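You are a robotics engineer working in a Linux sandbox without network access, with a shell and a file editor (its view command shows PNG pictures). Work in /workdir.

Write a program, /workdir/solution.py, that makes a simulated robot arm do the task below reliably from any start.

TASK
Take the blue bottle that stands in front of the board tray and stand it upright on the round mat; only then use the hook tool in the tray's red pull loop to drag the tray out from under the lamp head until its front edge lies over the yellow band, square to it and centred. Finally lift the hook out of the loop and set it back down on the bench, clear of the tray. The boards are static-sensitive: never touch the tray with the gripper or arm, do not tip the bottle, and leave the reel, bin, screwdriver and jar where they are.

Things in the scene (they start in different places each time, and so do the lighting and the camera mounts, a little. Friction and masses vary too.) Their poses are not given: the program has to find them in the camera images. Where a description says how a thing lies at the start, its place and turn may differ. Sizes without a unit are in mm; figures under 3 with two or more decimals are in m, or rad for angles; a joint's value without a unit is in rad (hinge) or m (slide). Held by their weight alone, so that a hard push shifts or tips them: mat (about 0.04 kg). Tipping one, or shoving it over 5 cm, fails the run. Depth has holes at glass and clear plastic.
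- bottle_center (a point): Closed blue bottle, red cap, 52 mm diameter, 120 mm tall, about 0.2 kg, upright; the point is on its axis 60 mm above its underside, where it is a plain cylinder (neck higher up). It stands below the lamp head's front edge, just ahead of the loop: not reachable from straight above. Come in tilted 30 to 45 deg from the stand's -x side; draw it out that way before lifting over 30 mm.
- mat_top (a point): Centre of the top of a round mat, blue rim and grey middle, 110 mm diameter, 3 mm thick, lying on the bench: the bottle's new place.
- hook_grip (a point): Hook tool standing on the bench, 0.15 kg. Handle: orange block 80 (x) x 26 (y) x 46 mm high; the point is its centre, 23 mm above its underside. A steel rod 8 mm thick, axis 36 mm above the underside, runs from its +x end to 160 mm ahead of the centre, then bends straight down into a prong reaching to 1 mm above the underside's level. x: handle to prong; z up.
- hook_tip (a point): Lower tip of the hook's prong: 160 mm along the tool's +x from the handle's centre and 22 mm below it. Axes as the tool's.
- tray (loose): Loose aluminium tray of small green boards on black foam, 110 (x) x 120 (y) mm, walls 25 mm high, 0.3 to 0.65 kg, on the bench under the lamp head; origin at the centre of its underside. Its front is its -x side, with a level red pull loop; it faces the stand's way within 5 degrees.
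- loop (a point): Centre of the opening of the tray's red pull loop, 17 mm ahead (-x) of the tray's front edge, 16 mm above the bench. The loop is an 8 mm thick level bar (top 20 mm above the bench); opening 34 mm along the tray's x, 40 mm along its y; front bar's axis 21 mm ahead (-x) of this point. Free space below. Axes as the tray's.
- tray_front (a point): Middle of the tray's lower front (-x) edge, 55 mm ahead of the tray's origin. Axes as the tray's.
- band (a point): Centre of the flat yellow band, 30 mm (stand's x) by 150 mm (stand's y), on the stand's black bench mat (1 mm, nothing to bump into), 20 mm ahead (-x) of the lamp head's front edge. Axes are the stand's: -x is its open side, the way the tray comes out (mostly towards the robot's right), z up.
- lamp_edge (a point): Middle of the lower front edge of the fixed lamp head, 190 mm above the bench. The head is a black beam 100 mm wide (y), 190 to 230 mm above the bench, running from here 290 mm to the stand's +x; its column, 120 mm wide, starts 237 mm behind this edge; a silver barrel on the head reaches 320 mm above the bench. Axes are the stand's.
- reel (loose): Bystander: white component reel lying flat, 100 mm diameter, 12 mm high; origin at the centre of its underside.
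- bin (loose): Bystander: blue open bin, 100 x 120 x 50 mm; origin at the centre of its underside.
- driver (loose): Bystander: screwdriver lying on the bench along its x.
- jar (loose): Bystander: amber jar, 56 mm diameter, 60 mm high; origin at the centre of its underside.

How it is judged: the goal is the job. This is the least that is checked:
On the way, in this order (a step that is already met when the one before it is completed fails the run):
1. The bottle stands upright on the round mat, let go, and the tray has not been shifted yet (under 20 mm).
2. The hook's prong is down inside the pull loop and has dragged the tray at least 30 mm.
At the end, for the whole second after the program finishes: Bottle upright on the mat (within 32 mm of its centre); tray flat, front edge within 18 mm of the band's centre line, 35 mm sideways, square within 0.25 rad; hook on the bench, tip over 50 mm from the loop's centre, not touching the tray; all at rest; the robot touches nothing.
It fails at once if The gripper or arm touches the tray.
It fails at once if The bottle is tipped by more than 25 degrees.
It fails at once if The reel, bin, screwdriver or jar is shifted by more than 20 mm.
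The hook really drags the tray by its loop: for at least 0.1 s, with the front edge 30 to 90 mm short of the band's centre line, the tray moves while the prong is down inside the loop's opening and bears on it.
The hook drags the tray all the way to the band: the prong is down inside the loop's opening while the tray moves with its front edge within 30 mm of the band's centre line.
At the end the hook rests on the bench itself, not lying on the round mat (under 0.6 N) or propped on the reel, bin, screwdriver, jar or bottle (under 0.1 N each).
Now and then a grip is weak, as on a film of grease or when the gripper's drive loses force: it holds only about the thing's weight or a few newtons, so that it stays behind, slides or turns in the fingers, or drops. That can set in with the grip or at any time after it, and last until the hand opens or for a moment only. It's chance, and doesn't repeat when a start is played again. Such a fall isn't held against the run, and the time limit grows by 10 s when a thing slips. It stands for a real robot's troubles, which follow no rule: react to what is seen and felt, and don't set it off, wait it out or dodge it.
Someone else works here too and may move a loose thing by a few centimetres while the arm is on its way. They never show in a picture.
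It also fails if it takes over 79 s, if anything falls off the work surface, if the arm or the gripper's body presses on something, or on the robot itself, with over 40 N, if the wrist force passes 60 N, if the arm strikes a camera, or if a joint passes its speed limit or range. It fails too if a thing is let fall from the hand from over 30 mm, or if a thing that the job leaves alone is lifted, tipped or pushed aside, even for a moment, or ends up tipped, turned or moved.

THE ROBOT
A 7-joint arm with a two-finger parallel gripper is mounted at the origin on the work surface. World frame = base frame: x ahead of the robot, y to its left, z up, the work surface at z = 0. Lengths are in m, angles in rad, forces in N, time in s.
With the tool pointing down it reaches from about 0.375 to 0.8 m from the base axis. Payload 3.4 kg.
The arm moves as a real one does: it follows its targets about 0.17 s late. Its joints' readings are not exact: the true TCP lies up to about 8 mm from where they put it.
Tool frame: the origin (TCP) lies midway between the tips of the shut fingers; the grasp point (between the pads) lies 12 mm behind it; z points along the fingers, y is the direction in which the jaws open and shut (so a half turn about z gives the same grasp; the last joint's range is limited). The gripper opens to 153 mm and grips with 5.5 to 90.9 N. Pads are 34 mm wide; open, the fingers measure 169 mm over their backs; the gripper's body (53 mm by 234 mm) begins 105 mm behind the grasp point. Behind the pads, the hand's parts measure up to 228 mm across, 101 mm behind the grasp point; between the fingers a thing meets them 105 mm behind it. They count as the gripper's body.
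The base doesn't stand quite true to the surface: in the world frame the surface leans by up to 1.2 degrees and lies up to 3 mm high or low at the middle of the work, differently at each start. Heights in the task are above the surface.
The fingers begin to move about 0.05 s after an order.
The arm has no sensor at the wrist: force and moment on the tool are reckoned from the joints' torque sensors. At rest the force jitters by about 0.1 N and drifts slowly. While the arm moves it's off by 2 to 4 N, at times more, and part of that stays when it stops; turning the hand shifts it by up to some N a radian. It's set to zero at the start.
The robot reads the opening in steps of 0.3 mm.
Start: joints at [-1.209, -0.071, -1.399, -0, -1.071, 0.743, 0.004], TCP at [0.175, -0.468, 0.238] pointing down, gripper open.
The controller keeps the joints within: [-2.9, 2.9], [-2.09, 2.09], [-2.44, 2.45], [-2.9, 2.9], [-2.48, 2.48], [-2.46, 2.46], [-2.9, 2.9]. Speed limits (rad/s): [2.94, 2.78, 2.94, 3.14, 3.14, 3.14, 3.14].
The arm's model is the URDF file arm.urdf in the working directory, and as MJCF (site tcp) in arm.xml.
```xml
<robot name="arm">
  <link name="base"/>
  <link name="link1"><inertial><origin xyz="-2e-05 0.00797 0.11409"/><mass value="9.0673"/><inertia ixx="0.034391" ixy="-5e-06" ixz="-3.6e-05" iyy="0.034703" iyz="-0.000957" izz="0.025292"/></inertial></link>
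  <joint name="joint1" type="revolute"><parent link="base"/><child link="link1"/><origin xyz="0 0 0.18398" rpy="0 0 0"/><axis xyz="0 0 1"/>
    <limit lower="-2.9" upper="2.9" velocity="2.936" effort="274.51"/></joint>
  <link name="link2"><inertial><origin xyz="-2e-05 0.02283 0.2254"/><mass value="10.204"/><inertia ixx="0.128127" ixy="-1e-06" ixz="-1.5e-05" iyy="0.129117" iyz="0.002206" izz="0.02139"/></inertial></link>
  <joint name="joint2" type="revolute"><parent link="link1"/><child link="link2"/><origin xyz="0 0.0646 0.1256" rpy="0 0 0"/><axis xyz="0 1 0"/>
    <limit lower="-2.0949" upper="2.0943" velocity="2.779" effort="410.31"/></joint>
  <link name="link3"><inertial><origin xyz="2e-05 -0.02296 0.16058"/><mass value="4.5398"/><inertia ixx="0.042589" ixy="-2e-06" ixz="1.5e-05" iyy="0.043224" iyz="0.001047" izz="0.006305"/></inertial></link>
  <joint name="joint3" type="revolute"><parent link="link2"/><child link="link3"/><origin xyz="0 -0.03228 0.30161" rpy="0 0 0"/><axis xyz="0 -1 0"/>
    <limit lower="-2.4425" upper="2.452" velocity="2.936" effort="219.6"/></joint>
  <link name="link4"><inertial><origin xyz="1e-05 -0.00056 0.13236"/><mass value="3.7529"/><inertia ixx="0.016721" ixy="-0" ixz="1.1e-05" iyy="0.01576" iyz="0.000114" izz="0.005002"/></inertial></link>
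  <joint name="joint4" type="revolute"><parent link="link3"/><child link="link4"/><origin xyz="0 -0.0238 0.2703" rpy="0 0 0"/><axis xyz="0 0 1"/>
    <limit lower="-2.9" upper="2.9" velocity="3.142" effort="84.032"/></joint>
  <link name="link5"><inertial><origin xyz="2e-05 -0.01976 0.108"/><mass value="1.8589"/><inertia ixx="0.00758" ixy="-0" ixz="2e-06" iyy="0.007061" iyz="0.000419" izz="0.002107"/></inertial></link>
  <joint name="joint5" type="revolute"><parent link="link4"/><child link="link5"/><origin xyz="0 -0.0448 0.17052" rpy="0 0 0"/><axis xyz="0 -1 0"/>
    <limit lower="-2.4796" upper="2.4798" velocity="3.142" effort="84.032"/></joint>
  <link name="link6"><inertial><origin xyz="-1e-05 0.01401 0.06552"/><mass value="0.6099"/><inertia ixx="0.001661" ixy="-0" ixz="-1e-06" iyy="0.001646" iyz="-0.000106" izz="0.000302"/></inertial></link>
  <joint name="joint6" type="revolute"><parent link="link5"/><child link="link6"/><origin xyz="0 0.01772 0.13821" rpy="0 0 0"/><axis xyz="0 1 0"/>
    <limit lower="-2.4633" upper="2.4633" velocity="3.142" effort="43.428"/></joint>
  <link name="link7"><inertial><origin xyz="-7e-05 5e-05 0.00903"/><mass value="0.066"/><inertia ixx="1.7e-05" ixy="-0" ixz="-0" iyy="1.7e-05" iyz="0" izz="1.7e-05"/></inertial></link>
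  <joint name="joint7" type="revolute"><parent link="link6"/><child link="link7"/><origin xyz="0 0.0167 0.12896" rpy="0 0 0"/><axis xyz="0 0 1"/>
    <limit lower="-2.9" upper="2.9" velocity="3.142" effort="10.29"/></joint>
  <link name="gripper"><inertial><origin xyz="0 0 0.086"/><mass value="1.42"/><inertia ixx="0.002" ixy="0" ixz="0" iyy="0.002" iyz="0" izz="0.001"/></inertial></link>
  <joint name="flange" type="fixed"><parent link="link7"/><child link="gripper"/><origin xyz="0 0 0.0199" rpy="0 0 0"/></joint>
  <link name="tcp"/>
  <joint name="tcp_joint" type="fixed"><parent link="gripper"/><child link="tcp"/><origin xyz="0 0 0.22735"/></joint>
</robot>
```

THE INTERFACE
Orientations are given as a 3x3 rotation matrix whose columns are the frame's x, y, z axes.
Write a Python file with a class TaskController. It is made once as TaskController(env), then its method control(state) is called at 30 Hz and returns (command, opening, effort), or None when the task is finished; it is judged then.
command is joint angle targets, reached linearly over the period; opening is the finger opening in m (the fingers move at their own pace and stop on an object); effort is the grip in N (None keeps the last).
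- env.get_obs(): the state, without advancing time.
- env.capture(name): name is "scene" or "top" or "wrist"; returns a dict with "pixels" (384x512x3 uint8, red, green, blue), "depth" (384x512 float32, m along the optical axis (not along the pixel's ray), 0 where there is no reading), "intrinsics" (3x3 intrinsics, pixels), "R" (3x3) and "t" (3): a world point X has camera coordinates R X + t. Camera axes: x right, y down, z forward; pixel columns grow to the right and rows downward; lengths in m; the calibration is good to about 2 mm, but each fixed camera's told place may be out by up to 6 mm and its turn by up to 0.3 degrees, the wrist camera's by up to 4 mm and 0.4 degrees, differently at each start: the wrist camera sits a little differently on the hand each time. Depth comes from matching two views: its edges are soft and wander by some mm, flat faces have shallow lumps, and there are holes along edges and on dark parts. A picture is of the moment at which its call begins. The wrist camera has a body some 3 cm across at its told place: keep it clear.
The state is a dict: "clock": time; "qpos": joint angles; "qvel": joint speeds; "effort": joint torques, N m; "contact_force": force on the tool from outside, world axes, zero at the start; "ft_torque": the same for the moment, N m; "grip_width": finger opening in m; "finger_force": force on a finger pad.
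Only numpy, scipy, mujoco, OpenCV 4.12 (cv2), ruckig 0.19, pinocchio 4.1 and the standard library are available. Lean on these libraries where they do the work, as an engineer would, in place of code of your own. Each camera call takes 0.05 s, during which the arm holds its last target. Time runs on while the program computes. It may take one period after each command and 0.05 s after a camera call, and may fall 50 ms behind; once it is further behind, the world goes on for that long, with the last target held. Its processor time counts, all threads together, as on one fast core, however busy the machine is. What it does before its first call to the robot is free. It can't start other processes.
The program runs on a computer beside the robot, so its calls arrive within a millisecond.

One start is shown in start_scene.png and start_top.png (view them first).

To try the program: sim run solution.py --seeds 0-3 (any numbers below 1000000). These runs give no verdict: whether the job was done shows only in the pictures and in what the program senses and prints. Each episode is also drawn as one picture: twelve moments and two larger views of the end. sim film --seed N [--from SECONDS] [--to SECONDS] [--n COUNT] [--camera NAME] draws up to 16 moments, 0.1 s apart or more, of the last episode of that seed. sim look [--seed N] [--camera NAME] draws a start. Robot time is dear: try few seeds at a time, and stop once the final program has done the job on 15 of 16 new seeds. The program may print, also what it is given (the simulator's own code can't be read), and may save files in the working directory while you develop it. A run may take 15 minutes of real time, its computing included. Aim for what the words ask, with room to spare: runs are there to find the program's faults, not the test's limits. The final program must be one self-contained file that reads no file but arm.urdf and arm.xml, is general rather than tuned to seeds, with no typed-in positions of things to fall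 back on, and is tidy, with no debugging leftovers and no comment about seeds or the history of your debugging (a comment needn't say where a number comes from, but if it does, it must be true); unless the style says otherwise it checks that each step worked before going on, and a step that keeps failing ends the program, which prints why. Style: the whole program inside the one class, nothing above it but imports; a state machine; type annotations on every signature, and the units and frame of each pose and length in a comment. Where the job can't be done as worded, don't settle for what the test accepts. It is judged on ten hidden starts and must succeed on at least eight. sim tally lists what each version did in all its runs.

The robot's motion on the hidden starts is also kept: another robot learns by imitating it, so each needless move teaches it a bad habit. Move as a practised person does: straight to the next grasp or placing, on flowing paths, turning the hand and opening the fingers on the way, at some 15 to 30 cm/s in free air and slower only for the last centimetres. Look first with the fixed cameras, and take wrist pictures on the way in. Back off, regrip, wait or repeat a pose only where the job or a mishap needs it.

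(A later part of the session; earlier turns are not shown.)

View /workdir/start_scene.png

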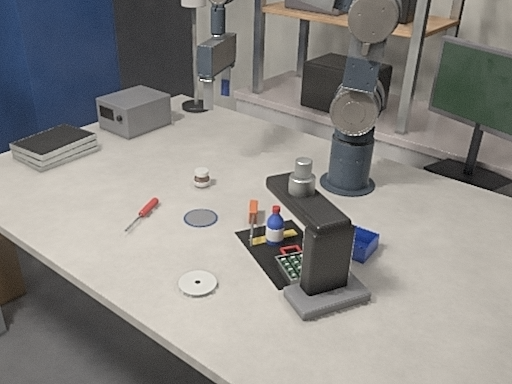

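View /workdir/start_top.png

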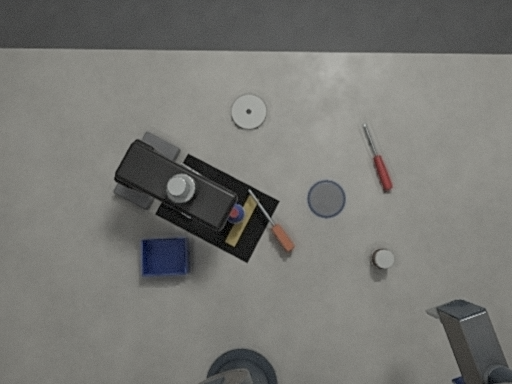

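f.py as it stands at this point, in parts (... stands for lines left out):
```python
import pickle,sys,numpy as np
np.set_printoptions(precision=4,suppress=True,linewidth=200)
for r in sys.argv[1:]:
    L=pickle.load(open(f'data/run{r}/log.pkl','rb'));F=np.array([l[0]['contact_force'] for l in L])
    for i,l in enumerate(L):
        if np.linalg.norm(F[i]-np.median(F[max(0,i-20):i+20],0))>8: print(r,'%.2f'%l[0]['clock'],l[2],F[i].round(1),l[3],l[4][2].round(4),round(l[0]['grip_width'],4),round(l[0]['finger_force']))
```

```bash
cd /workdir; cp solution.py old.py; cat > e10.py <<'E'
from ed import *
sub(('(-along, half[1] - up, 0), loss="soft_l1", f_scale=0.001,\n                            x_scale','(-along, np.percentile(profile[:, 1], 70) - half[1], 0),\n                            loss="soft_l1", f_scale=0.001, x_scale'),
('side, tilt, along, up = self.grip','side, tilt, along, _ = self.grip'),
('(-10, 4, 65)','(-10, 4, 48)'),('(5, 17, 65)','(5, 17, 48)'),
('''        hook = self._find_hook(self._look("wrist"))
        self._require(hook is not None, "the hook is not standing"''','''        hook = self._locate_hook()
        self._require(hook is not None, "the hook is not standing"'''),
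('''            for camera in ("wrist", "top"):
                hook = self._find_hook(self._look(camera)) if hook is None else hook
''','''                hook = self._locate_hook()
'''),
('''    def _find_grip(self''','''    def _locate_hook(self) -> np.ndarray | None:
        hook = self._find_hook(self._look("wrist"))
        return self._find_hook(self._look("top")) if hook is None else hook

    def _find_grip(self'''))
E
python3 e10.py; cat > reg.py <<'E'
import off,old,solution,os,numpy as np
from off import *
for r in (0,1,2,8,11,13,15):
    cs=[]
    for M in (old,solution): off.T=M.TaskController; cs.append(bootrun(r))
    g=[l for l in open(f'data/run{r}/txt') if '_choose_grip' in l][0];g=[float(x) for x in g.split('[')[1].split(']')[0].split()]
    n=len(os.listdir(f'data/run{r}'))-2;print(r,cs[0].hook-cs[1].hook,cs[0].bottle-cs[1].bottle)
    for i in range(3,n):
        cam,_,_,st=shot(r,i)
        f={'TAKE_BOTTLE':lambda c,v:c._find_bottle(v,c.bottle),'PLACE_BOTTLE':lambda c,v:c._find_cap(v),'TAKE_HOOK':lambda c,v:c._find_hook(v),'INSPECT':lambda c,v:c._find_hook(v)}.get(st,lambda c,v:c._find_grip(v))
        if cam!='wrist': continue
        o=[]
        for c in cs:
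            c.grip=c.Grip(*g);x=f(c,view(c,r,i)[0]);o.append(None if x is None else np.hstack(x))
        if (o[0] is None)!=(o[1] is None) or o[0] is not None and abs(o[0]-o[1]).max()>.012: print('  ',i,st,*o)
E
OMP_NUM_THREADS=1 python3 reg.py; sed -n 1,500p solution.py
```

```bash
cd /workdir; sed -n 500,910p solution.py; awk 'length>104{print FILENAME": "FNR": "length}' solution.py
```

```text
0 [-0.    -0.    -0.004] [-0.  0.]
   43 RESCUE_HOOK [ 1.     0.278 -0.002  0.011] [1.    0.28  0.006 0.057]
   44 RESCUE_HOOK [ 1.     0.275 -0.002  0.011] [1.    0.273 0.007 0.057]
   45 RESCUE_HOOK [ 1.     0.274 -0.002  0.01 ] [1.    0.274 0.006 0.056]
   52 ENGAGE_LOOP [ 1.     0.272 -0.01   0.024] [1.    0.272 0.013 0.024]
   55 ENGAGE_LOOP [ 1.     0.281 -0.01   0.024] [1.    0.274 0.013 0.024]
1 [0.    0.    0.002] [0. 0.]
   34 TAKE_HOOK None [ 0.445 -0.318  1.906]
2 [ 0.  0. -0.] [ 0. -0.]
   59 TAKE_HOOK [ 0.421 -0.159  1.095] [ 0.421 -0.159  1.112]
   60 TAKE_HOOK [ 0.421 -0.159  1.094] [ 0.421 -0.159  1.106]
8 [0.    0.    0.001] [-0.  0.]
11 [ 0.     0.001 -0.005] [-0.  0.]
13 [ 0.    -0.    -0.001] [ 0. -0.]
15 [-0.     0.001 -0.009] [0. 0.]
from __future__ import annotations

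from collections import Counter
from collections.abc import Callable, Generator
from enum import Enum, auto
from itertools import pairwise, product
from typing import Any, NamedTuple

import cv2
import mujoco
import numpy as np
from scipy.optimize import least_squares
from scipy.spatial.transform import Rotation


class TaskController:
    """Stands the bottle on the mat, drags the tray to the band with the hook, puts the hook down.

    Units are m, rad, s and N throughout. Frames:
      world   the robot's base frame.
      bench   the world frame levelled to the bench top. All is in this frame unless stated.
      stand   origin at the band's centre, +x under the lamp, z up.
      tool    the gripper's axes, with the origin moved from the TCP to the grasp point.
    A "place" is (x, y, yaw) of a thing on the bench.
    A "pose" is (x, y, z, yaw, tilt) of the hand: the grasp point, the heading of the side that
    carries the camera, and the lean of the fingers from straight down towards that heading.

    Each state is a generator that yields once a control period and returns the next state.
    """

    class State(Enum):
        SURVEY = auto()
        TAKE_BOTTLE = auto()
        PLACE_BOTTLE = auto()
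        LEAVE_BOTTLE = auto()
        RESCUE_BOTTLE = auto()
        TAKE_HOOK = auto()
        ENGAGE_LOOP = auto()
        DRAG_TRAY = auto()
        STOW_HOOK = auto()
        RESCUE_HOOK = auto()
        INSPECT = auto()
        DONE = auto()
        FAILED = auto()

    class Mishap(Exception):
        """A step went wrong; args are the reason and the state that deals with it."""

    class View(NamedTuple):
        xyz: np.ndarray  # per pixel: bench x, y and height above the bench, m
        tool: np.ndarray | None  # per pixel: tool frame, m (wrist camera only)
        valid: np.ndarray  # per pixel: has depth and is not part of the hand
        hsv: np.ndarray  # per pixel: OpenCV hue, saturation, value
        eye: np.ndarray  # the camera's centre, as xyz, m

    class Grip(NamedTuple):
        side: int  # +1: the wrist camera is on the prong's side, -1: on the other
        tilt: float  # the hand's tilt at which the hook is level, rad
        along: float  # grasp point ahead of the handle's centre, hook's x, m
        up: float  # grasp point above the handle's underside, m

    class Cap(NamedTuple):
        top: np.ndarray  # centre of the held bottle's top, tool frame, m
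        tilt: float  # the hand's tilt at which the bottle is upright, rad

    # Things, m.
    BOTTLE_RADIUS, BOTTLE_HEIGHT, CAP_RADIUS = 0.026, 0.120, 0.015
    MAT_RADIUS, MAT_HEIGHT = 0.055, 0.003
    HANDLE_HALF = np.array([0.040, 0.013, 0.023])  # hook's axes
    PRONG_AHEAD, ROD_RADIUS = 0.160, 0.004  # from the handle's centre along the hook's x
    LOOP_AHEAD = 0.017  # loop's centre ahead of the tray's front; also half its opening in x
    LOOP_BARS = (0.021, 0.024)  # axes of the front and side bars from the loop's centre
    LOOP_HEIGHT, LOOP_SEEN_AT = 0.020, 0.018  # the bars' top; the middle of their upper half
    LAMP_EDGE = 0.020  # stand x
    # Centre and half size of the lamp's head and of a box round its barrel, stand frame.
    LAMP_BOXES = np.array([[[0.165, 0, 0.210], [0.145, 0.050, 0.020]],
                           [[0.165, 0, 0.275], [0.060, 0.040, 0.045]]])

    # Hand, tool frame, m.
    TCP_AHEAD = 0.012
    PAD_HALF_WIDTH, FINGER_THICKNESS = 0.017, 0.008
    BODY_BOX = np.array([[0, 0, -0.158], [0.0265, 0.117, 0.057]])  # centre, half size
    CAMERA_RADIUS = 0.022

    # Grasps and carrying heights above the bench: m, rad, N.
    BOTTLE_GRASP_HEIGHT, BOTTLE_TILT, BOTTLE_OPENING, BOTTLE_FORCE = 0.060, 0.68, 0.090, 22.0
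    HOOK_GRASP_HEIGHTS, HOOK_FORCE = (0.024, 0.033), 40.0  # the higher clears a bottle close by
    CARRY_LIFT, DRAG_LIFT, OVERHEAD = 0.016, 0.006, 0.013
    RELEASE_GAP = 0.001  # the arm is stiff, so things are not pressed on to the bench

    # Motion.
    FAST, CARRY, NEAR, SLOW, GENTLE = 0.28, 0.22, 0.15, 0.10, 0.05  # m/s
    TURN_SPEED, JOINT_SPEED = 1.5, 2.4  # rad/s
    SUBSTEP, SMOOTHING, SETTLING, STOPPING, LOOK_EVERY = 1 / 120, 0.4, 0.5, 0.12, 0.25  # s
    PERIOD_SUBSTEPS, PICTURE_SUBSTEPS = 4, 6
    TOUCH_FORCE, FORCE_LIMIT = 8.0, 28.0  # N
    MAX_MISHAPS = 4  # in any one state

    # Height map of the bench: corner (x, y) and cell size in m, shape in cells.
    MAP_CORNER, MAP_CELL, MAP_SHAPE = np.array([-0.1, -0.7]), 0.005, (220, 260)

    # Lowest hue, highest hue, least saturation, on OpenCV's scales.
    COLOURS = {"red": (-10, 4, 48), "reddish": (-12, 14, 35), "orange": (5, 17, 48),
               "yellow": (18, 38, 55), "blue": (100, 130, 45), "bluish": (95, 135, 10)}

    def __init__(self, env: Any) -> None:
        self.env = env
        self.model = mujoco.MjModel.from_xml_path("arm.xml")
        self.data = mujoco.MjData(self.model)
        self.tcp = self.model.site("tcp").id
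        self.weights = np.hanning(round(self.SMOOTHING / self.SUBSTEP) + 2)[1:-1]
        self.weights /= self.weights.sum()

        self.bench_axes, self.bench_origin = np.eye(3), np.zeros(3)  # world frame, m
        self.floor = np.zeros(3)  # the bench as the hand meets it: z = floor . (x, y, 1), m
        self.wrist_eye = np.zeros(3)  # the wrist camera's centre, tool frame, m
        self.wrist_shift = np.zeros(3)  # correction to its told place, tool frame, m
        self.shift = {"top": np.zeros(2), "scene": np.zeros(2)}  # the same in bench x, y, m
        self.white = {}  # the bench's red, green and blue in each camera's first picture
        self.clutter = np.zeros(self.MAP_SHAPE, np.float32)  # heights of the bystanders, m
        self.band = self.band_from_top = self.hook = self.loop = None  # places
        self.loop_from_scene = None  # place, as the scene camera last saw it
        self.bottle = self.mat = None  # bench x, y, m
        self.carried = None  # width of the thing that is firmly in the hand, m
        self.cap = None  # the held bottle as last seen
        self.hang = self.BOTTLE_GRASP_HEIGHT  # the grasp point above its underside, m
        self.grip = None  # on the hook
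        self.grip_first = self.grip_seen = None  # as the camera read it at the grasp; and last
        self.towing = self.tray_home = False  # the prong is down in the loop; the drag is done

        self.obs = env.get_obs()
        self.posture = np.array(self.obs["qpos"])  # rad
        self.joints = self.posture.copy()  # last targets, rad
        self.opening, self.force = float(self.obs["grip_width"]), self.BOTTLE_FORCE  # m, N
        self.route = []  # legs still to go: (pose or function giving it, speed in m/s)
        self.trail = None  # recent poses along the route; their weighted mean is the target
        self.extra = 0  # substeps added to the next period to make up for a camera call
        self.next_look = 0.0  # s
        self._halt(self._hand())
        self.mishaps = Counter()
        self._enter(self.State.SURVEY)

    # ---------------------------------------------------------------- state machine

    def control(self, state: dict[str, Any]) -> tuple[np.ndarray, float, float] | None:
        self.obs = state
        while self.state not in (self.State.DONE, self.State.FAILED):
            try:
                next(self.step)
                return self._advance(), self.opening, self.force
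            except StopIteration as finished:
                self._enter(finished.value)
            except self.Mishap as mishap:
                reason, remedy = mishap.args
                self.mishaps[self.state] += 1
                if self.mishaps[self.state] > self.MAX_MISHAPS:
                    reason, remedy = f"{reason}; this step keeps failing", self.State.FAILED
                print(f"{state['clock']:.1f} s, {self.state.name}: {reason} -> {remedy.name}")
                hand = self._hand()  # the arm lags, so it needs part of the way to its target to stop
                self._halt(hand + (self.weights @ self.trail - hand) * (0.7, 0.7, 0, 0.7, 0.7))
                self._enter(remedy)
        return None

    def _enter(self, state: State) -> None:
        steps = {self.State.SURVEY: self._survey,
                 self.State.TAKE_BOTTLE: self._take_bottle,
                 self.State.PLACE_BOTTLE: self._place_bottle,
                 self.State.LEAVE_BOTTLE: self._leave_bottle,
                 self.State.RESCUE_BOTTLE: self._rescue_bottle,
                 self.State.TAKE_HOOK: self._take_hook,
                 self.State.ENGAGE_LOOP: self._engage_loop,
                 self.State.DRAG_TRAY: self._drag_tray,
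                 self.State.STOW_HOOK: self._stow_hook,
                 self.State.RESCUE_HOOK: self._rescue_hook,
                 self.State.INSPECT: self._inspect}
        self.state = state
        self.step = steps[state]() if state in steps else None

    def _require(self, holds: bool, reason: str, remedy: State) -> None:
        if not holds:
            raise self.Mishap(reason, remedy)

    def _survey(self) -> Generator[None, None, State]:
        """Finds the bench and the things on it with the fixed cameras."""
        shot = self.env.capture("top")
        self._level_bench(shot)
        top, scene = self._view("top", shot), self._look("scene")
        self.band = self.band_from_top = self._find_band(top)
        self._require(self.band is not None, "the band is not seen", self.state)
        self.mat = self._find_mat(top)
        self._require(self.mat is not None, "the round mat is not seen", self.state)
        if (mat := self._find_mat(scene)) is not None and self._apart(mat, self.mat) < 0.03:
            self.shift["scene"] += self.mat - mat
        self.hook = self._find_hook(top)
        self._require(self.hook is not None, "the hook is not seen", self.state)
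        for view in (scene, top):
            self.bottle = self._find_bottle(view, self._from(self.band, (self.LAMP_EDGE, 0)))
            if self.bottle is not None:
                break
        self._require(self.bottle is not None, "the bottle is not seen", self.state)
        self._map_clutter(top)
        self._calibrate_wrist()
        self._halt(self._hand())
        yield
        return self.State.TAKE_BOTTLE

    def _take_bottle(self) -> Generator[None, None, State]:
        """Comes in tilted from the stand's open side, steering by the wrist camera."""
        def grasp(back: float = 0.0) -> np.ndarray:
            pose = self._pose(self.bottle, self.BOTTLE_GRASP_HEIGHT, self.band[2], self.BOTTLE_TILT)
            return self._backed(pose, back)

        def watch() -> None:
            view = self._look("wrist")
            self._track_band(view)
            if (hook := self._find_hook(view)) is not None:
                self.hook = hook
            if (seen := self._find_bottle(view, self.bottle)) is not None:
                moved, self.bottle = self._apart(seen, self.bottle), seen
                self._require(moved < 0.012 or len(self.route) > 1, "the bottle moved", self.state)

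        self.opening, self.force = self.BOTTLE_OPENING, self.BOTTLE_FORCE
        legs = [(lambda: grasp(0.14), self.FAST), (lambda: grasp(0.075), self.CARRY),
                (grasp, self.SLOW)]
        hand = self.trail[-1]
        away = self._apart(hand, self.bottle)
        self.next_look = self.obs["clock"] + (away - 0.2) / self.FAST  # once it comes into view
        astride = away < 0.05 and abs(self._into(np.r_[hand[:2], hand[3]], self.bottle)[1]) < 0.015
        yield from self._follow(legs[2 if astride else 1 if away < 0.1 else 0:], watch)
        self.opening = 0.0
        yield
        scene = self._look("scene")  # while the fingers close: is all still where it was?
        self._track_mat(scene)
        if (hook := self._find_hook(scene)) is not None and self._apart(hook, self.hook) > 0.015:
            self.hook = hook
        yield from self._close(2 * self.BOTTLE_RADIUS)
        self.cap = self._find_cap(self._look("wrist"))
        self.hang = self._hand_height() - self._support(self.bottle)
        self._require(self.cap is not None, "no bottle in the hand", self.State.RESCUE_BOTTLE)
        return self.State.PLACE_BOTTLE

    def _place_bottle(self) -> Generator[None, None, State]:
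        """Draws the bottle out low, which uncovers the loop, and stands it on the mat."""
        def watch() -> None:
            view = self._look("wrist")
            self._watch_bottle(view)
            self._track_loop(view)

        heights = self._heights(self.BOTTLE_RADIUS + 0.012, "hook")
        x, y = self._into(self.band, self.bottle)  # stand frame
        out = self._from(self.band, (min(x, self.LAMP_EDGE - self.BOTTLE_RADIUS - 0.02), y))
        way = np.linspace(self.bottle, out, 20)
        free = np.cumprod(self._height_at(heights, way) == 0).sum()
        out = way[max(free - 1, 0)]
        lift = self._height_at(heights, np.linspace(out, self.mat, 50)).max() + self.OVERHEAD
        lift = max(lift, self.CARRY_LIFT)
        self.next_look = self.obs["clock"] + 0.4  # when it has just left the bench
        yield from self._follow([(self._bottle_pose(self.bottle, self.CARRY_LIFT), self.GENTLE),
                                 (self._bottle_pose(out, self.CARRY_LIFT), self.NEAR),
                                 (self._bottle_pose(out, lift), self.NEAR),
                                 (self._bottle_pose(self.mat, lift), self.CARRY)],
                                watch, settle=False)
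        self._track_mat(self._look("scene"))
        down = self.MAT_HEIGHT + self.RELEASE_GAP
        yield from self._follow([(self._bottle_pose(self.mat, lift), self.CARRY),
                                 (lambda: self._bottle_pose(self.mat, 0.015), self.NEAR),
                                 (lambda: self._bottle_pose(self.mat, down), self.GENTLE)],
                                watch, touch=True)
        self.bottle = self._hand()[:2]
        self._track_mat(self._look("scene"))
        self._require(self._bottle_on_mat(), "the bottle is off the mat's middle", self.state)
        return self.State.LEAVE_BOTTLE

    def _leave_bottle(self) -> Generator[None, None, State]:
        """Lets go of the bottle, and meanwhile looks at the band, the loop and the hook."""
        self.opening, self.carried = self.BOTTLE_OPENING, None
        yield
        wrist = self._look("wrist")
        self._track_band(wrist)
        self._track_loop(wrist)
        top = self._look("top")
        if (hook := self._find_hook(top)) is not None:
            self.hook = hook
            self._map_clutter(top)
        self.loop_from_scene = self._find_loop(self._look("scene"))
        if self.loop is None:
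            self.loop = self.loop_from_scene
        yield from self._open(self.BOTTLE_OPENING)
        self._require(self.loop is not None, "the loop is not seen", self.State.FAILED)
        return self.State.TAKE_HOOK

    def _rescue_bottle(self) -> Generator[None, None, State]:
        """Stands a slipping bottle upright on the nearest free spot and finds it for a new grip."""
        def watch() -> None:
            self.cap = self._find_cap(self._look("wrist")) or self.cap

        def standing() -> np.ndarray:
            top = self._support(spot) + self.RELEASE_GAP + self.BOTTLE_HEIGHT
            pose = self._pose(spot, top, hand[3], np.clip(self.cap.tilt, 0.52, 1.0))
            return np.r_[pose[:3] - self._axes(pose) @ self.cap.top, pose[3:]]

        hand, self.carried = self.trail[-1], None
        yield from self._pause(self.STOPPING)
        self.cap = self._find_cap(self._look("wrist"))
        if self.cap is not None and 0.012 < self.obs["grip_width"] < 2 * self.BOTTLE_RADIUS + 0.006:
            now = self._hand()
            upward = self._axes(np.array([0, 0, 0, 0, self.cap.tilt]))[2]  # its axis, tool frame
            foot = now[:3] + self._axes(now) @ (self.cap.top - self.BOTTLE_HEIGHT * upward)
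            airborne = foot[2] - self.floor @ (foot[0], foot[1], 1) > 0.005
            if airborne:
                way = np.linspace(hand[:2] + foot[:2] - now[:2], self.mat, 60)
                blocked = self._height_at(self._heights(self.BOTTLE_RADIUS + 0.005, "hook"), way) > 0
                spot = self.mat if self._apart(way[0], self.mat) < 0.035 else way[np.argmin(blocked)]
                legs = [(np.r_[hand[:2] + spot - way[0], hand[2:]], self.NEAR), (standing, self.GENTLE)]
                yield from self._follow(legs, watch, touch=True)
            elif abs(self.cap.tilt - now[4]) > 0.08:
                spot = foot[:2]
                yield from self._follow([(standing, self.GENTLE)], watch, touch=True)
        yield from self._open(self.BOTTLE_OPENING)
        yield from self._pause(0.2)
        for camera in ("wrist", "scene", "top"):
            if (seen := self._find_bottle(self._look(camera), hand[:2], 0.2)) is not None:
                break
        self._require(seen is not None, "no upright bottle is to be seen", self.State.FAILED)
        self.bottle, hand = seen, self.trail[-1]
        if self._apart(hand, self.bottle) < 0.015:
            return self.State.LEAVE_BOTTLE if self._bottle_on_mat() else self.State.TAKE_BOTTLE
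        if abs(self._into(np.r_[hand[:2], hand[3]], self.bottle)[1]) > 0.012:  # not between the jaws
            clear = self._backed(hand, max(0.16 - hand[2], 0) / np.cos(hand[4]))
            above = np.r_[clear[:2] + self.bottle - hand[:2], clear[2:]]
            yield from self._follow([(clear, self.CARRY), (above, self.CARRY)], settle=False)
        return self.State.TAKE_BOTTLE

    def _take_hook(self) -> Generator[None, None, State]:
        """Grips the handle from above, the way round that makes for the best carry."""
        def watch() -> None:
            view = self._look("wrist")
            if (seen := self._find_hook(view)) is not None:
                moved, self.hook = self._apart(seen, self.hook), seen
                self._map_clutter(view)
                self.opening = min(self.opening, self._hook_opening(seen))
                self._require(moved < 0.010 or len(self.route) > 2, "the hook moved", self.state)

        hand = self.trail[-1].copy()
        at_bottle = self._apart(hand, self.bottle) < self.BOTTLE_RADIUS
        start, lift = self._backed(hand, 0.105 * at_bottle), 0.085
        way = np.linspace(start[:2], self.hook[:2], 20)[3:]
        if np.linalg.norm(way - self.bottle, axis=1).min() < 0.075:
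            start, lift = self._backed(hand, 0.14 * at_bottle), 0.135
        at_hook = self._apart(hand, self.hook) < 0.06 and not at_bottle
        if at_hook:  # rise clear of the handle before moving sideways
            lift = 0.05
            start[2] = self._hook_pose(self.hook, lift)[2]
        self.grip = self._choose_grip(start)
        self.force = self.HOOK_FORCE
        legs = [(lambda: self._hook_pose(self.hook, lift), self.FAST),
                (lambda: self._hook_pose(self.hook, 0.042), self.NEAR),
                (lambda: self._hook_pose(self.hook, 0.0), self.SLOW)]
        astride = (at_hook and abs(self._into(self.hook, hand[:2])[1]) < 0.006
                   and abs(self._hook_pose(self.hook, 0.0)[3] - hand[3]) < 0.2)
        if not astride:
            most = start + 0.8 * (self._hook_pose(self.hook, lift) - start)
            yield from self._follow([(start, self.CARRY), (most, self.FAST)], settle=False)
        self.opening = self._hook_opening(self.hook)
        yield from self._follow(legs[2:] if astride else legs, watch)
        yield from self._close(2 * self.HANDLE_HALF[1])
        seen = self.grip_first = self.grip_seen = self._find_grip(self._look("wrist"))
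        self._require(seen is not None, "no hook in the hand", self.State.RESCUE_HOOK)
        stood_level = abs(seen.tilt - self.grip.tilt) < 0.05
        self.grip = self.grip._replace(along=seen.along, up=self._hand_height()) if stood_level else seen
        self.hook = self._held_hook(self._hand(), self.grip)
        return self.State.STOW_HOOK if self.tray_home else self.State.ENGAGE_LOOP

    def _engage_loop(self) -> Generator[None, None, State]:
        """Carries the prong over the loop and lowers it in."""
        def target() -> np.ndarray:
            return self._hook_at(self.loop[:2], self.band[2])

        if self._prong_in_loop() and self._hand_height() < self.grip.up + 0.012:
            return self.State.DRAG_TRAY
        yield from self._follow(self._carry_legs(target()), self._watch_hook, settle=False)
        self._track_loop_from_scene()
        over = self.LOOP_HEIGHT + self.OVERHEAD
        yield from self._follow([(lambda: self._hook_pose(target(), over), self.NEAR),
                                 (lambda: self._hook_pose(target(), self.DRAG_LIFT), self.GENTLE)],
                                self._watch_hook, settle=False)
        return self.State.DRAG_TRAY

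    def _drag_tray(self) -> Generator[None, None, State]:
        """Pulls the loop on to the stand's centre line, then along it, so the tray trails square."""
        def prong_at(x: float, y: float) -> np.ndarray:
            place = self._hook_at(self._from(self.band, (x, y)), self.band[2])
            return self._hook_pose(place, self.DRAG_LIFT)

        self.towing = True
        prong = self._into(self.band, self._prong(self.trail[-1]))  # stand frame
        aside = self._into(self.band, self.loop[:2])[1]  # the loop off the centre line
        end = np.array([self.ROD_RADIUS - 2 * self.LOOP_AHEAD, prong[1] - aside])
        middle = (0.4 * prong[0] + 0.6 * end[0], end[1] - 0.2 * aside)
        yield from self._follow([(lambda: prong_at(*middle), self.SLOW),
                                 (lambda: prong_at(*end), self.SLOW)], self._watch_hook)
        self._locate_loop(self._prong(self._hand()))
        self.towing = self._apart(self._prong(self._hand()), self.loop) < 0.032
        self._require(self.towing, "the tray did not follow", self.State.ENGAGE_LOOP)
        if (short := self._tray_error()[0]) > 0.008:
            yield from self._follow([(prong_at(end[0] - short, end[1]), self.GENTLE)],
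                                    self._watch_hook)
            self._locate_loop(self._prong(self._hand()))
        self.tray_home = self._tray_on_band()
        self._require(self.tray_home, "the tray is not on the band", self.state)
        self.towing = False
        return self.State.STOW_HOOK

    def _stow_hook(self) -> Generator[None, None, State]:
        """Lifts the prong out and stands the hook on the nearest free piece of bench."""
        spot = self._free_spot(margin=0.03)
        legs = self._carry_legs(spot)
        if self._prong_in_loop():  # ease off the bar while rising, so as not to lift the tray
            legs[0][0][:2] += 0.005 * self._heading(self.band[2])
        legs += [(lambda: self._hook_pose(spot, 0.014), self.NEAR),
                 (lambda: self._hook_pose(spot, self.RELEASE_GAP), self.GENTLE)]
        yield from self._follow(legs, self._watch_hook, touch=True)
        self.hook = spot
        yield from self._open(self._hook_opening(spot))
        return self.State.INSPECT

    def _rescue_hook(self) -> Generator[None, None, State]:
        """Sets a slipping hook down, or finds a dropped one, for a new grip."""
        def watch() -> None:
            self._require(self._spans(2 * self.HANDLE_HALF[1]), "the hook fell", self.state)
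            if (seen := self._find_grip(self._look("wrist"))) is not None:
                self.grip = self.grip._replace(up=np.clip(seen.up, self.grip.up, 0.056))

        hand, self.carried = self.trail[-1], None
        self.hook = self._held_hook(hand, self.grip)
        yield from self._pause(self.STOPPING)
        if self._spans(2 * self.HANDLE_HALF[1]):
            watch()
            lift = self._hand_height() - self.grip.up
            if lift > 0.008 and not self.towing:
                self.hook = self._free_spot(margin=0.01)
            if lift > 0.003:
                legs = [(self._hook_pose(self.hook, lift), self.NEAR),
                        (lambda: self._hook_pose(self.hook, self.RELEASE_GAP), self.GENTLE)]
                yield from self._follow(legs, watch, touch=True)
        yield from self._open(self._hook_opening(self.hook))
        yield from self._pause(0.15)
        seen, hand = self._find_grip(self._look("wrist")), self._hand()
        still_there = seen is not None and abs(seen.tilt - hand[4]) < 0.05 and seen.up < 0.055
        hook = self._held_hook(hand, seen) if still_there else None
        high = self._backed(hand, 0.2 - hand[2])
        aside = np.r_[high[:2] - 0.2 * self._heading(self.band[2]), high[2:]]
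        for pose in (self._backed(hand, 0.05), high, aside):  # ever wider views
            if hook is None:
                yield from self._follow([(pose, self.CARRY)])
                hook = self._locate_hook()
        self._require(hook is not None, "no standing hook is to be seen", self.State.FAILED)
        self.hook = hook
        self._locate_loop(self._from(hook, (self.PRONG_AHEAD, 0)))
        self.towing, self.tray_home = False, self.tray_home and self._tray_on_band()
        return self.State.TAKE_HOOK

    def _inspect(self) -> Generator[None, None, State]:
        """Lifts the hand clear and checks the whole job."""
        clear = self._backed(self._hook_pose(self.hook, 0.0), 0.07)
        yield from self._follow([(clear, self.CARRY)])
        hook = self._locate_hook()
        self._require(hook is not None, "the hook is not standing", self.State.RESCUE_HOOK)
        self.hook = hook
        self._require(self._locate_loop(), "the loop is not seen", self.state)
        self.tray_home = self._tray_on_band()
        self._require(self.tray_home, "the tray has left the band", self.State.TAKE_HOOK)
        gap = self._apart(self._from(hook, (self.PRONG_AHEAD, 0)), self.loop)
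        self._require(gap > 0.055, "the hook is too near the loop", self.State.TAKE_HOOK)
        for camera in ("scene", "top"):
            if (bottle := self._find_bottle(self._look(camera), self.mat)) is not None:
                break
        self._require(bottle is not None and self._apart(bottle, self.mat) < 0.028,
                      "the bottle is not seen on the mat", self.State.FAILED)
        x, y, yaw = self._tray_error()
        print(f"Done: bottle {1e3 * self._apart(bottle, self.mat):.0f} mm from the mat's centre, "
              f"tray front ({1e3 * x:.0f}, {1e3 * y:.0f}) mm and {yaw:.2f} rad from the band, "
              f"prong {1e3 * gap:.0f} mm from the loop.")
        return self.State.DONE

    # ---------------------------------------------------------------- checks

    def _spans(self, width: float) -> bool:
        return abs(self.obs["grip_width"] - width) < 0.006

    def _holds(self, width: float) -> bool:
        """Whether the fingers press firmly on a thing of that width."""
        return self._spans(width) and self.obs["finger_force"] > 0.6 * self.force

    def _rescue(self) -> State:
        """The state that deals with trouble with the thing being handled."""
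        return self.State.RESCUE_BOTTLE if self.grip is None else self.State.RESCUE_HOOK

    def _watch_bottle(self, wrist: View) -> None:
        """Allows for a slight slide of the bottle in the fingers; more calls for a new grip."""
```

```text
        """Allows for a slight slide of the bottle in the fingers; more calls for a new grip."""
        cap, remedy = self._find_cap(wrist), self.State.RESCUE_BOTTLE
        self._require(cap is not None, "the bottle is gone", remedy)
        slide = self._axes(self._hand()) @ (cap.top - self.cap.top)
        allowed = np.clip(0.3 * (self._hand_height() - self.hang), 0.0025, 0.006)
        self.cap, self.hang = cap, self.hang - slide[2]
        self._require(np.linalg.norm(slide) < allowed and abs(cap.tilt - self.BOTTLE_TILT) < 0.15
                      and self.hang < self.BOTTLE_GRASP_HEIGHT + 0.009, "the bottle slipped", remedy)

    def _watch_hook(self) -> None:
        """Allows for a slight slide of the hook in the fingers; more calls for a new grip."""
        seen, remedy = self._find_grip(self._look("wrist")), self.State.RESCUE_HOOK
        self._require(seen is not None, "the hook is gone", remedy)
        change = np.subtract(seen, self.grip_seen)[1:]  # tilt, along, up
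        at_prong = np.abs(change) @ (self.PRONG_AHEAD, 1, 1)  # at most, m
        self._require(at_prong < 0.009 and seen.up - self.grip_first.up < 0.008
                      and abs(seen.tilt - self.grip_first.tilt) < 0.07, "the hook slipped", remedy)
        if abs(change[0]) > 0.02 or np.abs(change[1:]).max() > 0.001:
            self.grip, self.grip_seen = self.Grip(seen.side, *(self.grip[1:] + change)), seen

    def _bottle_on_mat(self) -> bool:
        return self._apart(self.bottle, self.mat) < 0.016

    def _prong_in_loop(self) -> bool:
        offset = self._into(self.loop, self._prong(self._hand()))  # tray's axes
        return bool(np.all(np.abs(offset) < self.LOOP_BARS))

    def _tray_error(self) -> np.ndarray:
        """Place of the tray's front edge in the stand frame."""
        front = self._into(self.band, self._from(self.loop, (self.LOOP_AHEAD, 0)))
        return np.r_[front, self._wrap(self.loop[2] - self.band[2])]

    def _tray_on_band(self) -> bool:
        return bool(np.all(np.abs(self._tray_error()) < (0.014, 0.028, 0.22)))

    # ---------------------------------------------------------------- geometry

    @staticmethod
    def _wrap(angle: Any) -> Any:
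        return (angle + np.pi) % (2 * np.pi) - np.pi

    @staticmethod
    def _heading(yaw: Any) -> np.ndarray:
        return np.stack([np.cos(yaw), np.sin(yaw)], -1)

    @staticmethod
    def _apart(a: np.ndarray, b: np.ndarray) -> float:
        """Level distance between two points, places or poses, m."""
        return float(np.hypot(a[0] - b[0], a[1] - b[1]))

    @staticmethod
    def _from(place: np.ndarray, xy: Any) -> np.ndarray:
        """Points given in a place's own axes, in its parent frame."""
        c, s = np.cos(place[2]), np.sin(place[2])
        return np.asarray(xy) @ np.array([[c, s], [-s, c]]) + place[:2]

    @staticmethod
    def _into(place: np.ndarray, xy: np.ndarray) -> np.ndarray:
        """Points given in a place's parent frame, in its own axes."""
        c, s = np.cos(place[2]), np.sin(place[2])
        return (xy - place[:2]) @ np.array([[c, -s], [s, c]])

    @staticmethod
    def _box_distance(points: np.ndarray, half: np.ndarray) -> np.ndarray:
        """Signed distance from a box that is centred on the points' origin, m."""
        beyond = np.abs(points) - half
        return np.linalg.norm(np.maximum(beyond, 0), axis=-1) + np.minimum(beyond.max(-1), 0)

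    @staticmethod
    def _axes(pose: np.ndarray) -> np.ndarray:
        """The tool's axes, as columns, of one pose or of an array of them."""
        c, s = np.cos(pose[..., 3]), np.sin(pose[..., 3])
        ct, st = np.cos(pose[..., 4]), np.sin(pose[..., 4])
        rows = [-ct * c, -s, st * c, -ct * s, c, st * s, -st, 0 * c, -ct]
        return np.stack(rows, -1).reshape(*pose.shape[:-1], 3, 3)

    def _pose(self, xy: np.ndarray, height: float, yaw: float, tilt: float) -> np.ndarray:
        """Pose at a height above the bench, with the yaw wound to suit the last joint's range."""
        bearing = np.arctan2(xy[1], xy[0])
        return np.array([xy[0], xy[1], height + self.floor @ (xy[0], xy[1], 1),
                         bearing + self._wrap(yaw - bearing), tilt])

    def _backed(self, pose: np.ndarray, distance: float) -> np.ndarray:
        """A pose drawn back along the fingers."""
        return np.r_[pose[:3] - distance * self._axes(pose)[:, 2], pose[3:]]

    def _support(self, xy: np.ndarray) -> float:
        """Height of what the bottle would stand on at a bench x, y."""
        return self.MAT_HEIGHT * (self._apart(xy, self.mat) < self.MAT_RADIUS + self.BOTTLE_RADIUS)

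    def _bottle_pose(self, xy: np.ndarray, lift: float) -> np.ndarray:
        """Pose that holds the bottle upright with its underside at the given height."""
        return self._pose(xy, self.hang + lift, self.band[2], self.BOTTLE_TILT)

    def _hook_pose(self, place: np.ndarray, lift: float, grip: Grip | None = None) -> np.ndarray:
        """Pose that holds the hook level over a place with its underside at the given height."""
        grip = grip or self.grip
        return self._pose(self._from(place, (grip.along, 0)), grip.up + lift,
                          place[2] + np.pi * (grip.side < 0), grip.tilt)

    def _held_hook(self, pose: np.ndarray, grip: Grip) -> np.ndarray:
        """Place of the held hook for one pose or an array of them."""
        yaw = pose[..., 3] - np.pi * (grip.side < 0)
        return np.concatenate([pose[..., :2] - grip.along * self._heading(yaw), yaw[..., None]], -1)

    def _hook_at(self, prong: np.ndarray, yaw: float) -> np.ndarray:
        """Place of the hook that has its prong at a given x, y."""
        return np.r_[prong - self.PRONG_AHEAD * self._heading(yaw), yaw]

    def _prong(self, pose: np.ndarray) -> np.ndarray:
        return self._from(self._held_hook(pose, self.grip), (self.PRONG_AHEAD, 0))

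    # ---------------------------------------------------------------- planning

    def _cells(self, xy: np.ndarray) -> np.ndarray:
        cells = np.rint((xy - self.MAP_CORNER) / self.MAP_CELL).astype(np.int32)
        return np.clip(cells, 0, np.array(self.MAP_SHAPE, np.int32) - 1)

    def _height_at(self, heights: np.ndarray, xy: np.ndarray) -> np.ndarray:
        cells = self._cells(xy)
        return heights[cells[..., 0], cells[..., 1]]

    def _heights(self, margin: float, *things: str) -> np.ndarray:
        """Height map of the bystanders, the robot's base and the named things, grown by a margin."""
        def box(place: np.ndarray, back: float, front: float, half: float) -> np.ndarray:
            return self._from(place, [(back, -half), (front, -half), (front, half), (back, half)])

        circle = self._heading(np.linspace(0, 2 * np.pi, 16, endpoint=False))
        shapes = [(0.13 * circle, 0.5)]  # outline, height
        if "hook" in things:
            shapes += [(box(self.hook, -0.04, 0.04, 0.013), 0.046),
                       (box(self.hook, 0.04, 0.164, self.ROD_RADIUS), 0.040)]
        if "bottle" in things:
            shapes += [(self.bottle + self.BOTTLE_RADIUS * circle, self.BOTTLE_HEIGHT + 0.003),
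                       (self.mat + self.MAT_RADIUS * circle, self.MAT_HEIGHT)]
        if "loop" in things:
            shapes += [(box(self.loop, -0.025, 0.017, 0.028), self.LOOP_HEIGHT)]
        if "tray" in things:
            shapes += [(box(self.loop, 0.017, 0.127, 0.060), 0.025)]
        heights = self.clutter.copy()
        for outline, height in shapes:
            corners = self._cells(outline)[:, ::-1].copy()
            heights = np.maximum(heights, cv2.fillConvexPoly(np.zeros_like(heights), corners, height))
        size = 2 * round(margin / self.MAP_CELL) + 1
        return cv2.dilate(heights, cv2.getStructuringElement(cv2.MORPH_ELLIPSE, (size, size)))

    def _under_hook(self, heights: np.ndarray, places: np.ndarray) -> np.ndarray:
        """The tallest thing under the hook and the fingers, for each of an array of places."""
        outline = np.array([(x, 0) for x in np.linspace(0.06, 0.164, 6)]  # hook's axes
                           + list(product((-0.04, 0.04), (-0.013, 0.013)))
                           + list(product((-0.012, 0.022), (-0.021, 0.021))))
        yaw = places[..., 2:3]
        xy = (places[..., None, :2] + outline[:, :1] * self._heading(yaw)
              + outline[:, 1:] * self._heading(yaw + np.pi / 2))
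        return self._height_at(heights, xy).max(-1)

    def _crowding(self, poses: np.ndarray) -> np.ndarray:
        """By how much the hand's body or camera lacks room from the lamp and the bottle, m."""
        axes = self._axes(poses)
        centre, half = self.BODY_BOX
        hull = centre + half * np.array(list(product((-1, 1), np.linspace(-1, 1, 5), (-0.4, 0.3, 1))))
        points = np.vstack([hull, self.wrist_eye]) @ axes.swapaxes(-1, -2) + poses[..., None, :3]
        points[..., :2] = self._into(self.band, points[..., :2])  # stand frame
        lamp = np.minimum(*(self._box_distance(points - c, h) for c, h in self.LAMP_BOXES))
        lamp[..., -1] -= self.CAMERA_RADIUS
        rim = self.bottle + self.CAP_RADIUS * self._heading(np.arange(6) * np.pi / 3)
        top = self.BOTTLE_HEIGHT + self.MAT_HEIGHT + self.floor @ (*self.bottle, 1)
        rim = (np.c_[rim, np.full(6, top)] - poses[..., None, :3]) @ axes  # tool frame
        bottle = self._box_distance(rim - centre, half).min(-1)
        return np.maximum(0.025 - lamp.min(-1), 0) + np.maximum(0.015 - bottle, 0)

    def _duration(self, pose: np.ndarray, step: np.ndarray, speed: float) -> np.ndarray:
        """Time that a step from a pose takes, s. The last joint also undoes the arm's swing."""
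        end = pose + step
        swing = np.arctan2(end[..., 1], end[..., 0]) - np.arctan2(pose[..., 1], pose[..., 0])
        return np.max([np.linalg.norm(step[..., :3], axis=-1) / speed,
                       np.linalg.norm(step[..., 3:], axis=-1) / self.TURN_SPEED,
                       np.abs(step[..., 3] - swing) / self.TURN_SPEED], axis=0)

    def _plan_carry(self, start: np.ndarray, place: np.ndarray, grip: Grip) -> tuple[float, np.ndarray]:
        """Quickest low, level way for the held hook: its cost in s and its four corner poses."""
        end = self._hook_pose(place, 0.0, grip)
        start = np.r_[start[:2], end[2], start[3], end[4]]
        bends = [(0, 0)] + [r * self._heading(a * np.pi / 4) for r in (0.05, 0.11) for a in range(8)]
        turns = ((0.25, 0.75), (0, 0.75), (0.25, 1), (0, 1), (0, 0.4), (0.6, 1))  # share done at each via
        vias = np.array([[start + (end - start) * (gone, gone, 0, turned, 0) + (*bend, 0, 0, 0)
                          for gone, turned in zip((0.25, 0.75), turn)]
                         for bend in bends for turn in turns])
        corners = (start, vias[:, 0], vias[:, 1], end)
        ways = np.concatenate([np.linspace(a, b, 14, axis=1) for a, b in pairwise(corners)], axis=1)
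        places = self._held_hook(ways, grip)
        below = self._under_hook(self._heights(0.010, "bottle", "loop"), places)
        below[:, 5:-5] = self._under_hook(self._heights(0.035, "bottle", "loop"), places[:, 5:-5])
        needs = np.maximum(below.reshape(-1, 3, 14).max(2) + self.OVERHEAD, self.CARRY_LIFT)  # per leg
        lifts = [needs[:, max(k - 1, 0):k + 1].max(1) for k in range(4)]  # per corner
        ways[..., 2] += np.hstack([np.linspace(a, b, 14, axis=1) for a, b in pairwise(lifts)])
        steps = np.diff(ways, axis=1)
        cost = (self._duration(ways[:, :-1], steps, self.CARRY).sum(1) + 25 * needs.max(1)
                + 2 * np.linalg.norm(steps[..., :2], axis=-1).sum(1))
        best, best_cost = 0, np.inf
        for k in np.argsort(cost, kind="stable"):
            if cost[k] < best_cost - 1e-6:
                total = cost[k] + 400 * self._crowding(ways[k]).max()
                best, best_cost = (k, total) if total < best_cost else (best, best_cost)
        return float(best_cost), ways[best, [0, 14, 28, -1]]

    def _carry_legs(self, place: np.ndarray) -> list[tuple[Any, float]]:
        _, (lifted, *onward) = self._plan_carry(self.trail[-1], place, self.grip)
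        return [(lifted, self.NEAR)] + [(pose, self.CARRY) for pose in onward]

    def _choose_grip(self, start: np.ndarray) -> Grip:
        """The reachable grip on the hook with the quickest roomy way to it, to the loop and back."""
        engaged = self._hook_at(self.loop[:2], self.band[2])
        pulled = self._hook_at(self._from(self.band, (-2 * self.LOOP_AHEAD, 0)), self.band[2])
        costs = {}
        leans = ((1, 0.26), (-1, 0.0), (1, 0.36), (-1, -0.15))  # the camera must miss the lamp
        for up, (side, tilt) in product(self.HOOK_GRASP_HEIGHTS, leans):
            grip = self.Grip(side, tilt, 0.005, up)
            grasp, above = (self._hook_pose(self.hook, lift, grip) for lift in (0.0, 0.09))
            drag = (self._hook_pose(place, self.DRAG_LIFT, grip) for place in (engaged, pulled))
            poses = np.vstack([np.linspace(start, above, 10)[3:], np.linspace(above, grasp, 4),
                               np.linspace(*drag, 8)])
            cost = (self._duration(start, above - start, self.FAST) + abs(tilt) + 50 * up
                    + 400 * self._crowding(poses).max())
            if cost + 1.5 < min(costs.values(), default=np.inf) and self._reachable(grasp):
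                costs[grip] = cost + self._plan_carry(grasp, engaged, grip)[0]
        self._require(bool(costs), "the hook is out of reach", self.State.FAILED)
        return min(costs, key=costs.get)

    def _hook_opening(self, place: np.ndarray) -> float:
        """An opening round the handle that keeps the fingers' backs off its neighbours, m."""
        heights = self._heights(0.005, "bottle")
        for opening in (0.060, 0.052, 0.046):
            half = opening / 2 + self.FINGER_THICKNESS
            backs = product(self.grip.along + np.linspace(-0.025, 0.025, 7), (-half, half))
            if self._height_at(heights, self._from(place, list(backs))).max() < 0.012:
                return opening
        return 0.040

    def _free_spot(self, margin: float) -> np.ndarray:
        """The nearest place where the held hook stands on bare bench, a margin from everything."""
        hand = self.trail[-1]
        here = self._held_hook(hand, self.grip)
        grid = np.arange(-10, 11) * 0.015
        moves = np.array(list(product(grid, grid, (0, -0.3, 0.3))))  # hook's axes
        places = np.c_[self._from(here, moves[:, :2]), here[2] + moves[:, 2]]
        prongs = places[:, :2] + self.PRONG_AHEAD * self._heading(places[:, 2])
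        free = ((self._under_hook(self._heights(margin, "bottle", "loop", "tray"), places) == 0)
                & (np.linalg.norm(prongs - self.loop[:2], axis=1) > 0.045 + margin)
                & (np.linalg.norm(places[:, :2], axis=1) > 0.34))
        self._require(free.any(), "there is no free spot for the hook", self.State.FAILED)
        cost = np.linalg.norm(moves[free] * (1, 1.3, 0.3), axis=1)
        if self.tray_home:  # its last place: best with the prong off the stand's black mat too
            cost += 2 * np.maximum(self._into(self.band, prongs[free])[:, 0] + 0.095, 0)
        nearest = np.argsort(cost)[:40]
        poses = np.array([self._hook_pose(place, 0.0) for place in places[free][nearest]])
        cost = cost[nearest] + 20 * self._crowding(poses) + (np.abs(poses[:, 3] - hand[3]) > 1)
        return places[free][nearest[np.argmin(cost)]]

    # ---------------------------------------------------------------- motion

    def _tool_frame(self, joints: np.ndarray) -> tuple[np.ndarray, np.ndarray]:
        """Grasp point and tool axes for joint angles, in the world frame."""
        self.data.qpos[:] = joints
        mujoco.mj_kinematics(self.model, self.data)
        axes = self.data.site_xmat[self.tcp].reshape(3, 3).copy()
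        return self.data.site_xpos[self.tcp] - self.TCP_AHEAD * axes[:, 2], axes

    def _hand(self) -> np.ndarray:
        """The pose that the joints' readings give."""
        point, axes = self._tool_frame(self.obs["qpos"])
        point, axes = (point - self.bench_origin) @ self.bench_axes, self.bench_axes.T @ axes
        pose = self._pose(point, 0.0, np.arctan2(-axes[0, 1], axes[1, 1]),
                          np.arctan2(-axes[2, 0], -axes[2, 2]))
        return np.r_[point, pose[3:]]

    def _hand_height(self) -> float:
        """Height of the grasp point above the bench, m."""
        x, y, z = self._hand()[:3]
        return z - self.floor @ (x, y, 1)

    def _solve(self, pose: np.ndarray, joints: np.ndarray, rounds: int) -> tuple[np.ndarray, float]:
        """Joint angles for a pose, near the starting posture and off the limits; the error left."""
        goal = self.bench_axes @ pose[:3] + self.bench_origin  # world frame
        goal_axes = self.bench_axes @ self._axes(pose)
        low, high = self.model.jnt_range.T
        jacobian = np.zeros((6, 7))
        for _ in range(rounds):
            point, axes = self._tool_frame(joints)
            mujoco.mj_comPos(self.model, self.data)
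            mujoco.mj_jac(self.model, self.data, jacobian[:3], jacobian[3:], point,
                          self.model.site_bodyid[self.tcp])
            error = np.r_[goal - point, Rotation.from_matrix(goal_axes @ axes.T).as_rotvec()]
            pull = (0.01 * (self.posture - joints)
                    + 0.15 * (np.clip(joints, low + 0.35, high - 0.35) - joints))
            step = pull + jacobian.T @ np.linalg.solve(jacobian @ jacobian.T + 1e-5 * np.eye(6),
                                                       error - jacobian @ pull)
            joints = np.clip(joints + step / max(1, np.abs(step).max() / 0.4), low + 0.05, high - 0.05)
        return joints, float(np.linalg.norm(error))

    def _reachable(self, pose: np.ndarray) -> bool:
        joints = self.joints
        for between in np.linspace(self.trail[-1], pose, 7)[1:]:
            joints, error = self._solve(between, joints, 4)
        return error < 0.003 and bool(np.all(np.abs(joints) < self.model.jnt_range[:, 1] - 0.12))

    def _advance(self) -> np.ndarray:
        """Moves one period along the route and returns the joint targets.

        A lead point runs along the legs at their speeds; averaging its trail rounds the corners
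        and eases the starts and stops. The move slows down if a joint would turn too fast.
        """
        substeps, self.extra = self.PERIOD_SUBSTEPS + self.extra, 0
        before = self.joints
        for done in range(1, substeps + 1):
            lead, time = self.trail[-1], self.SUBSTEP
            while self.route and time > 0:
                goal, speed = self.route[0]
                step = (goal() if callable(goal) else goal) - lead
                needed = self._duration(lead, step, speed)
                if needed <= time:
                    self.route.pop(0)
                lead, time = lead + step * time / max(needed, time), time - needed
            self.trail = np.vstack([self.trail[1:], lead])
            self.joints, error = self._solve(self.weights @ self.trail, self.joints, 1)
            self._require(error < 0.05, "the way leads out of the arm's reach", self.State.FAILED)
            after_next = np.abs(self.joints - before).max() * (done + 1) / done  # rad
            if after_next > self.JOINT_SPEED * substeps * self.SUBSTEP:
                break
        return self.joints

    def _halt(self, pose: np.ndarray) -> None:
        self.route, self.extra = [], 0
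        self.trail = np.tile(pose, (len(self.weights), 1))

    def _follow(self, legs: list[tuple[Any, float]], watch: Callable[[], None] | None = None,
                settle: bool = True, touch: bool = False) -> Generator[None, None, None]:
        """Follows legs, calling watch now and then.

        Without settle the next legs flow on from these. With touch, meeting the bench on the last
        leg ends the move.
        """
        self.route = list(legs)
        limit = max(self.FORCE_LIMIT, np.linalg.norm(self.obs["contact_force"]) + 5)  # N
        unloaded = self.obs["contact_force"][2]  # the upward force read in free air, N
        end, due = np.inf, False  # when the arm will have settled, s; a picture comes next
        while self.route or (settle and self.obs["clock"] < end):
            force = self.obs["contact_force"]  # world axes
            if len(self.route) > 1:
                unloaded += 0.2 * (force[2] - unloaded)
            elif touch and force[2] - unloaded > self.TOUCH_FORCE:
                self._halt(self._hand())
                return
            if self.carried:
                self._require(self._holds(self.carried), "the grip gave way", self._rescue())
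            if np.linalg.norm(force) > limit:
                self._halt(self._hand())
                raise self.Mishap("the hand ran into something", self._rescue())
            # The targets stand still during a picture: half is made up before it and half after.
            if due:
                self.next_look, due = self.obs["clock"] + self.LOOK_EVERY, False
                watch()
            elif watch and self.obs["clock"] >= self.next_look:
                self.extra, due = self.PICTURE_SUBSTEPS // 2, True
            if self.route:
                end = self.obs["clock"] + self.SETTLING
            yield

    def _pause(self, seconds: float) -> Generator[None, None, None]:
        end = self.obs["clock"] + seconds
        while self.obs["clock"] < end:
            yield

    def _close(self, width: float) -> Generator[None, None, None]:
        """Shuts the fingers, and checks that they press firmly on a thing of that width."""
        self.opening = 0.0
        end = self.obs["clock"] + 0.7
        while not self._holds(width):
            self._require(self.obs["clock"] < end, "the fingers have no firm hold", self._rescue())
            yield
        self.carried = width
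        yield from self._pause(0.05)

    def _open(self, opening: float) -> Generator[None, None, None]:
        self.opening, self.carried = opening, None
        end = self.obs["clock"] + 2.0
        while self.obs["grip_width"] < opening - 0.008:
            self._require(self.obs["clock"] < end, "the fingers do not open", self.State.FAILED)
            yield

    # ---------------------------------------------------------------- cameras

    @staticmethod
    def _cloud(shot: dict[str, Any], origin: np.ndarray, axes: np.ndarray) -> tuple[np.ndarray, np.ndarray]:
        """A picture's points and its camera's centre in a frame that is given in the world's."""
        depth, k = shot["depth"], shot["intrinsics"]
        right = ((np.arange(depth.shape[1]) - k[0, 2]) / k[0, 0]).astype(np.float32)
        down = ((np.arange(depth.shape[0]) - k[1, 2]) / k[1, 1]).astype(np.float32)
        eye = (-shot["R"].T @ shot["t"] - origin) @ axes
        points = cv2.merge([depth * right, depth * down[:, None], depth])  # camera frame
        return cv2.transform(points, np.c_[axes.T @ shot["R"].T, eye]), eye

    @staticmethod
    def _fit_plane(points: np.ndarray) -> np.ndarray | None:
        """The bench among points, as p in z = p . (x, y, 1)."""
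        points = points[np.abs(points[:, 2]) < 0.03].astype(float)
        if len(points) < 150:
            return None
        terms = np.c_[points[:, :2], np.ones(len(points))]
        plane = np.array([0, 0, np.median(points[:, 2])])
        for band in (0.012, 0.006, 0.004, 0.003):
solution.py: 370: 105
solution.py: 684: 106
solution.py: 893: 108
solution.py: 1003: 105
solution.py: 1012: 109
solution.py: 1161: 106
```

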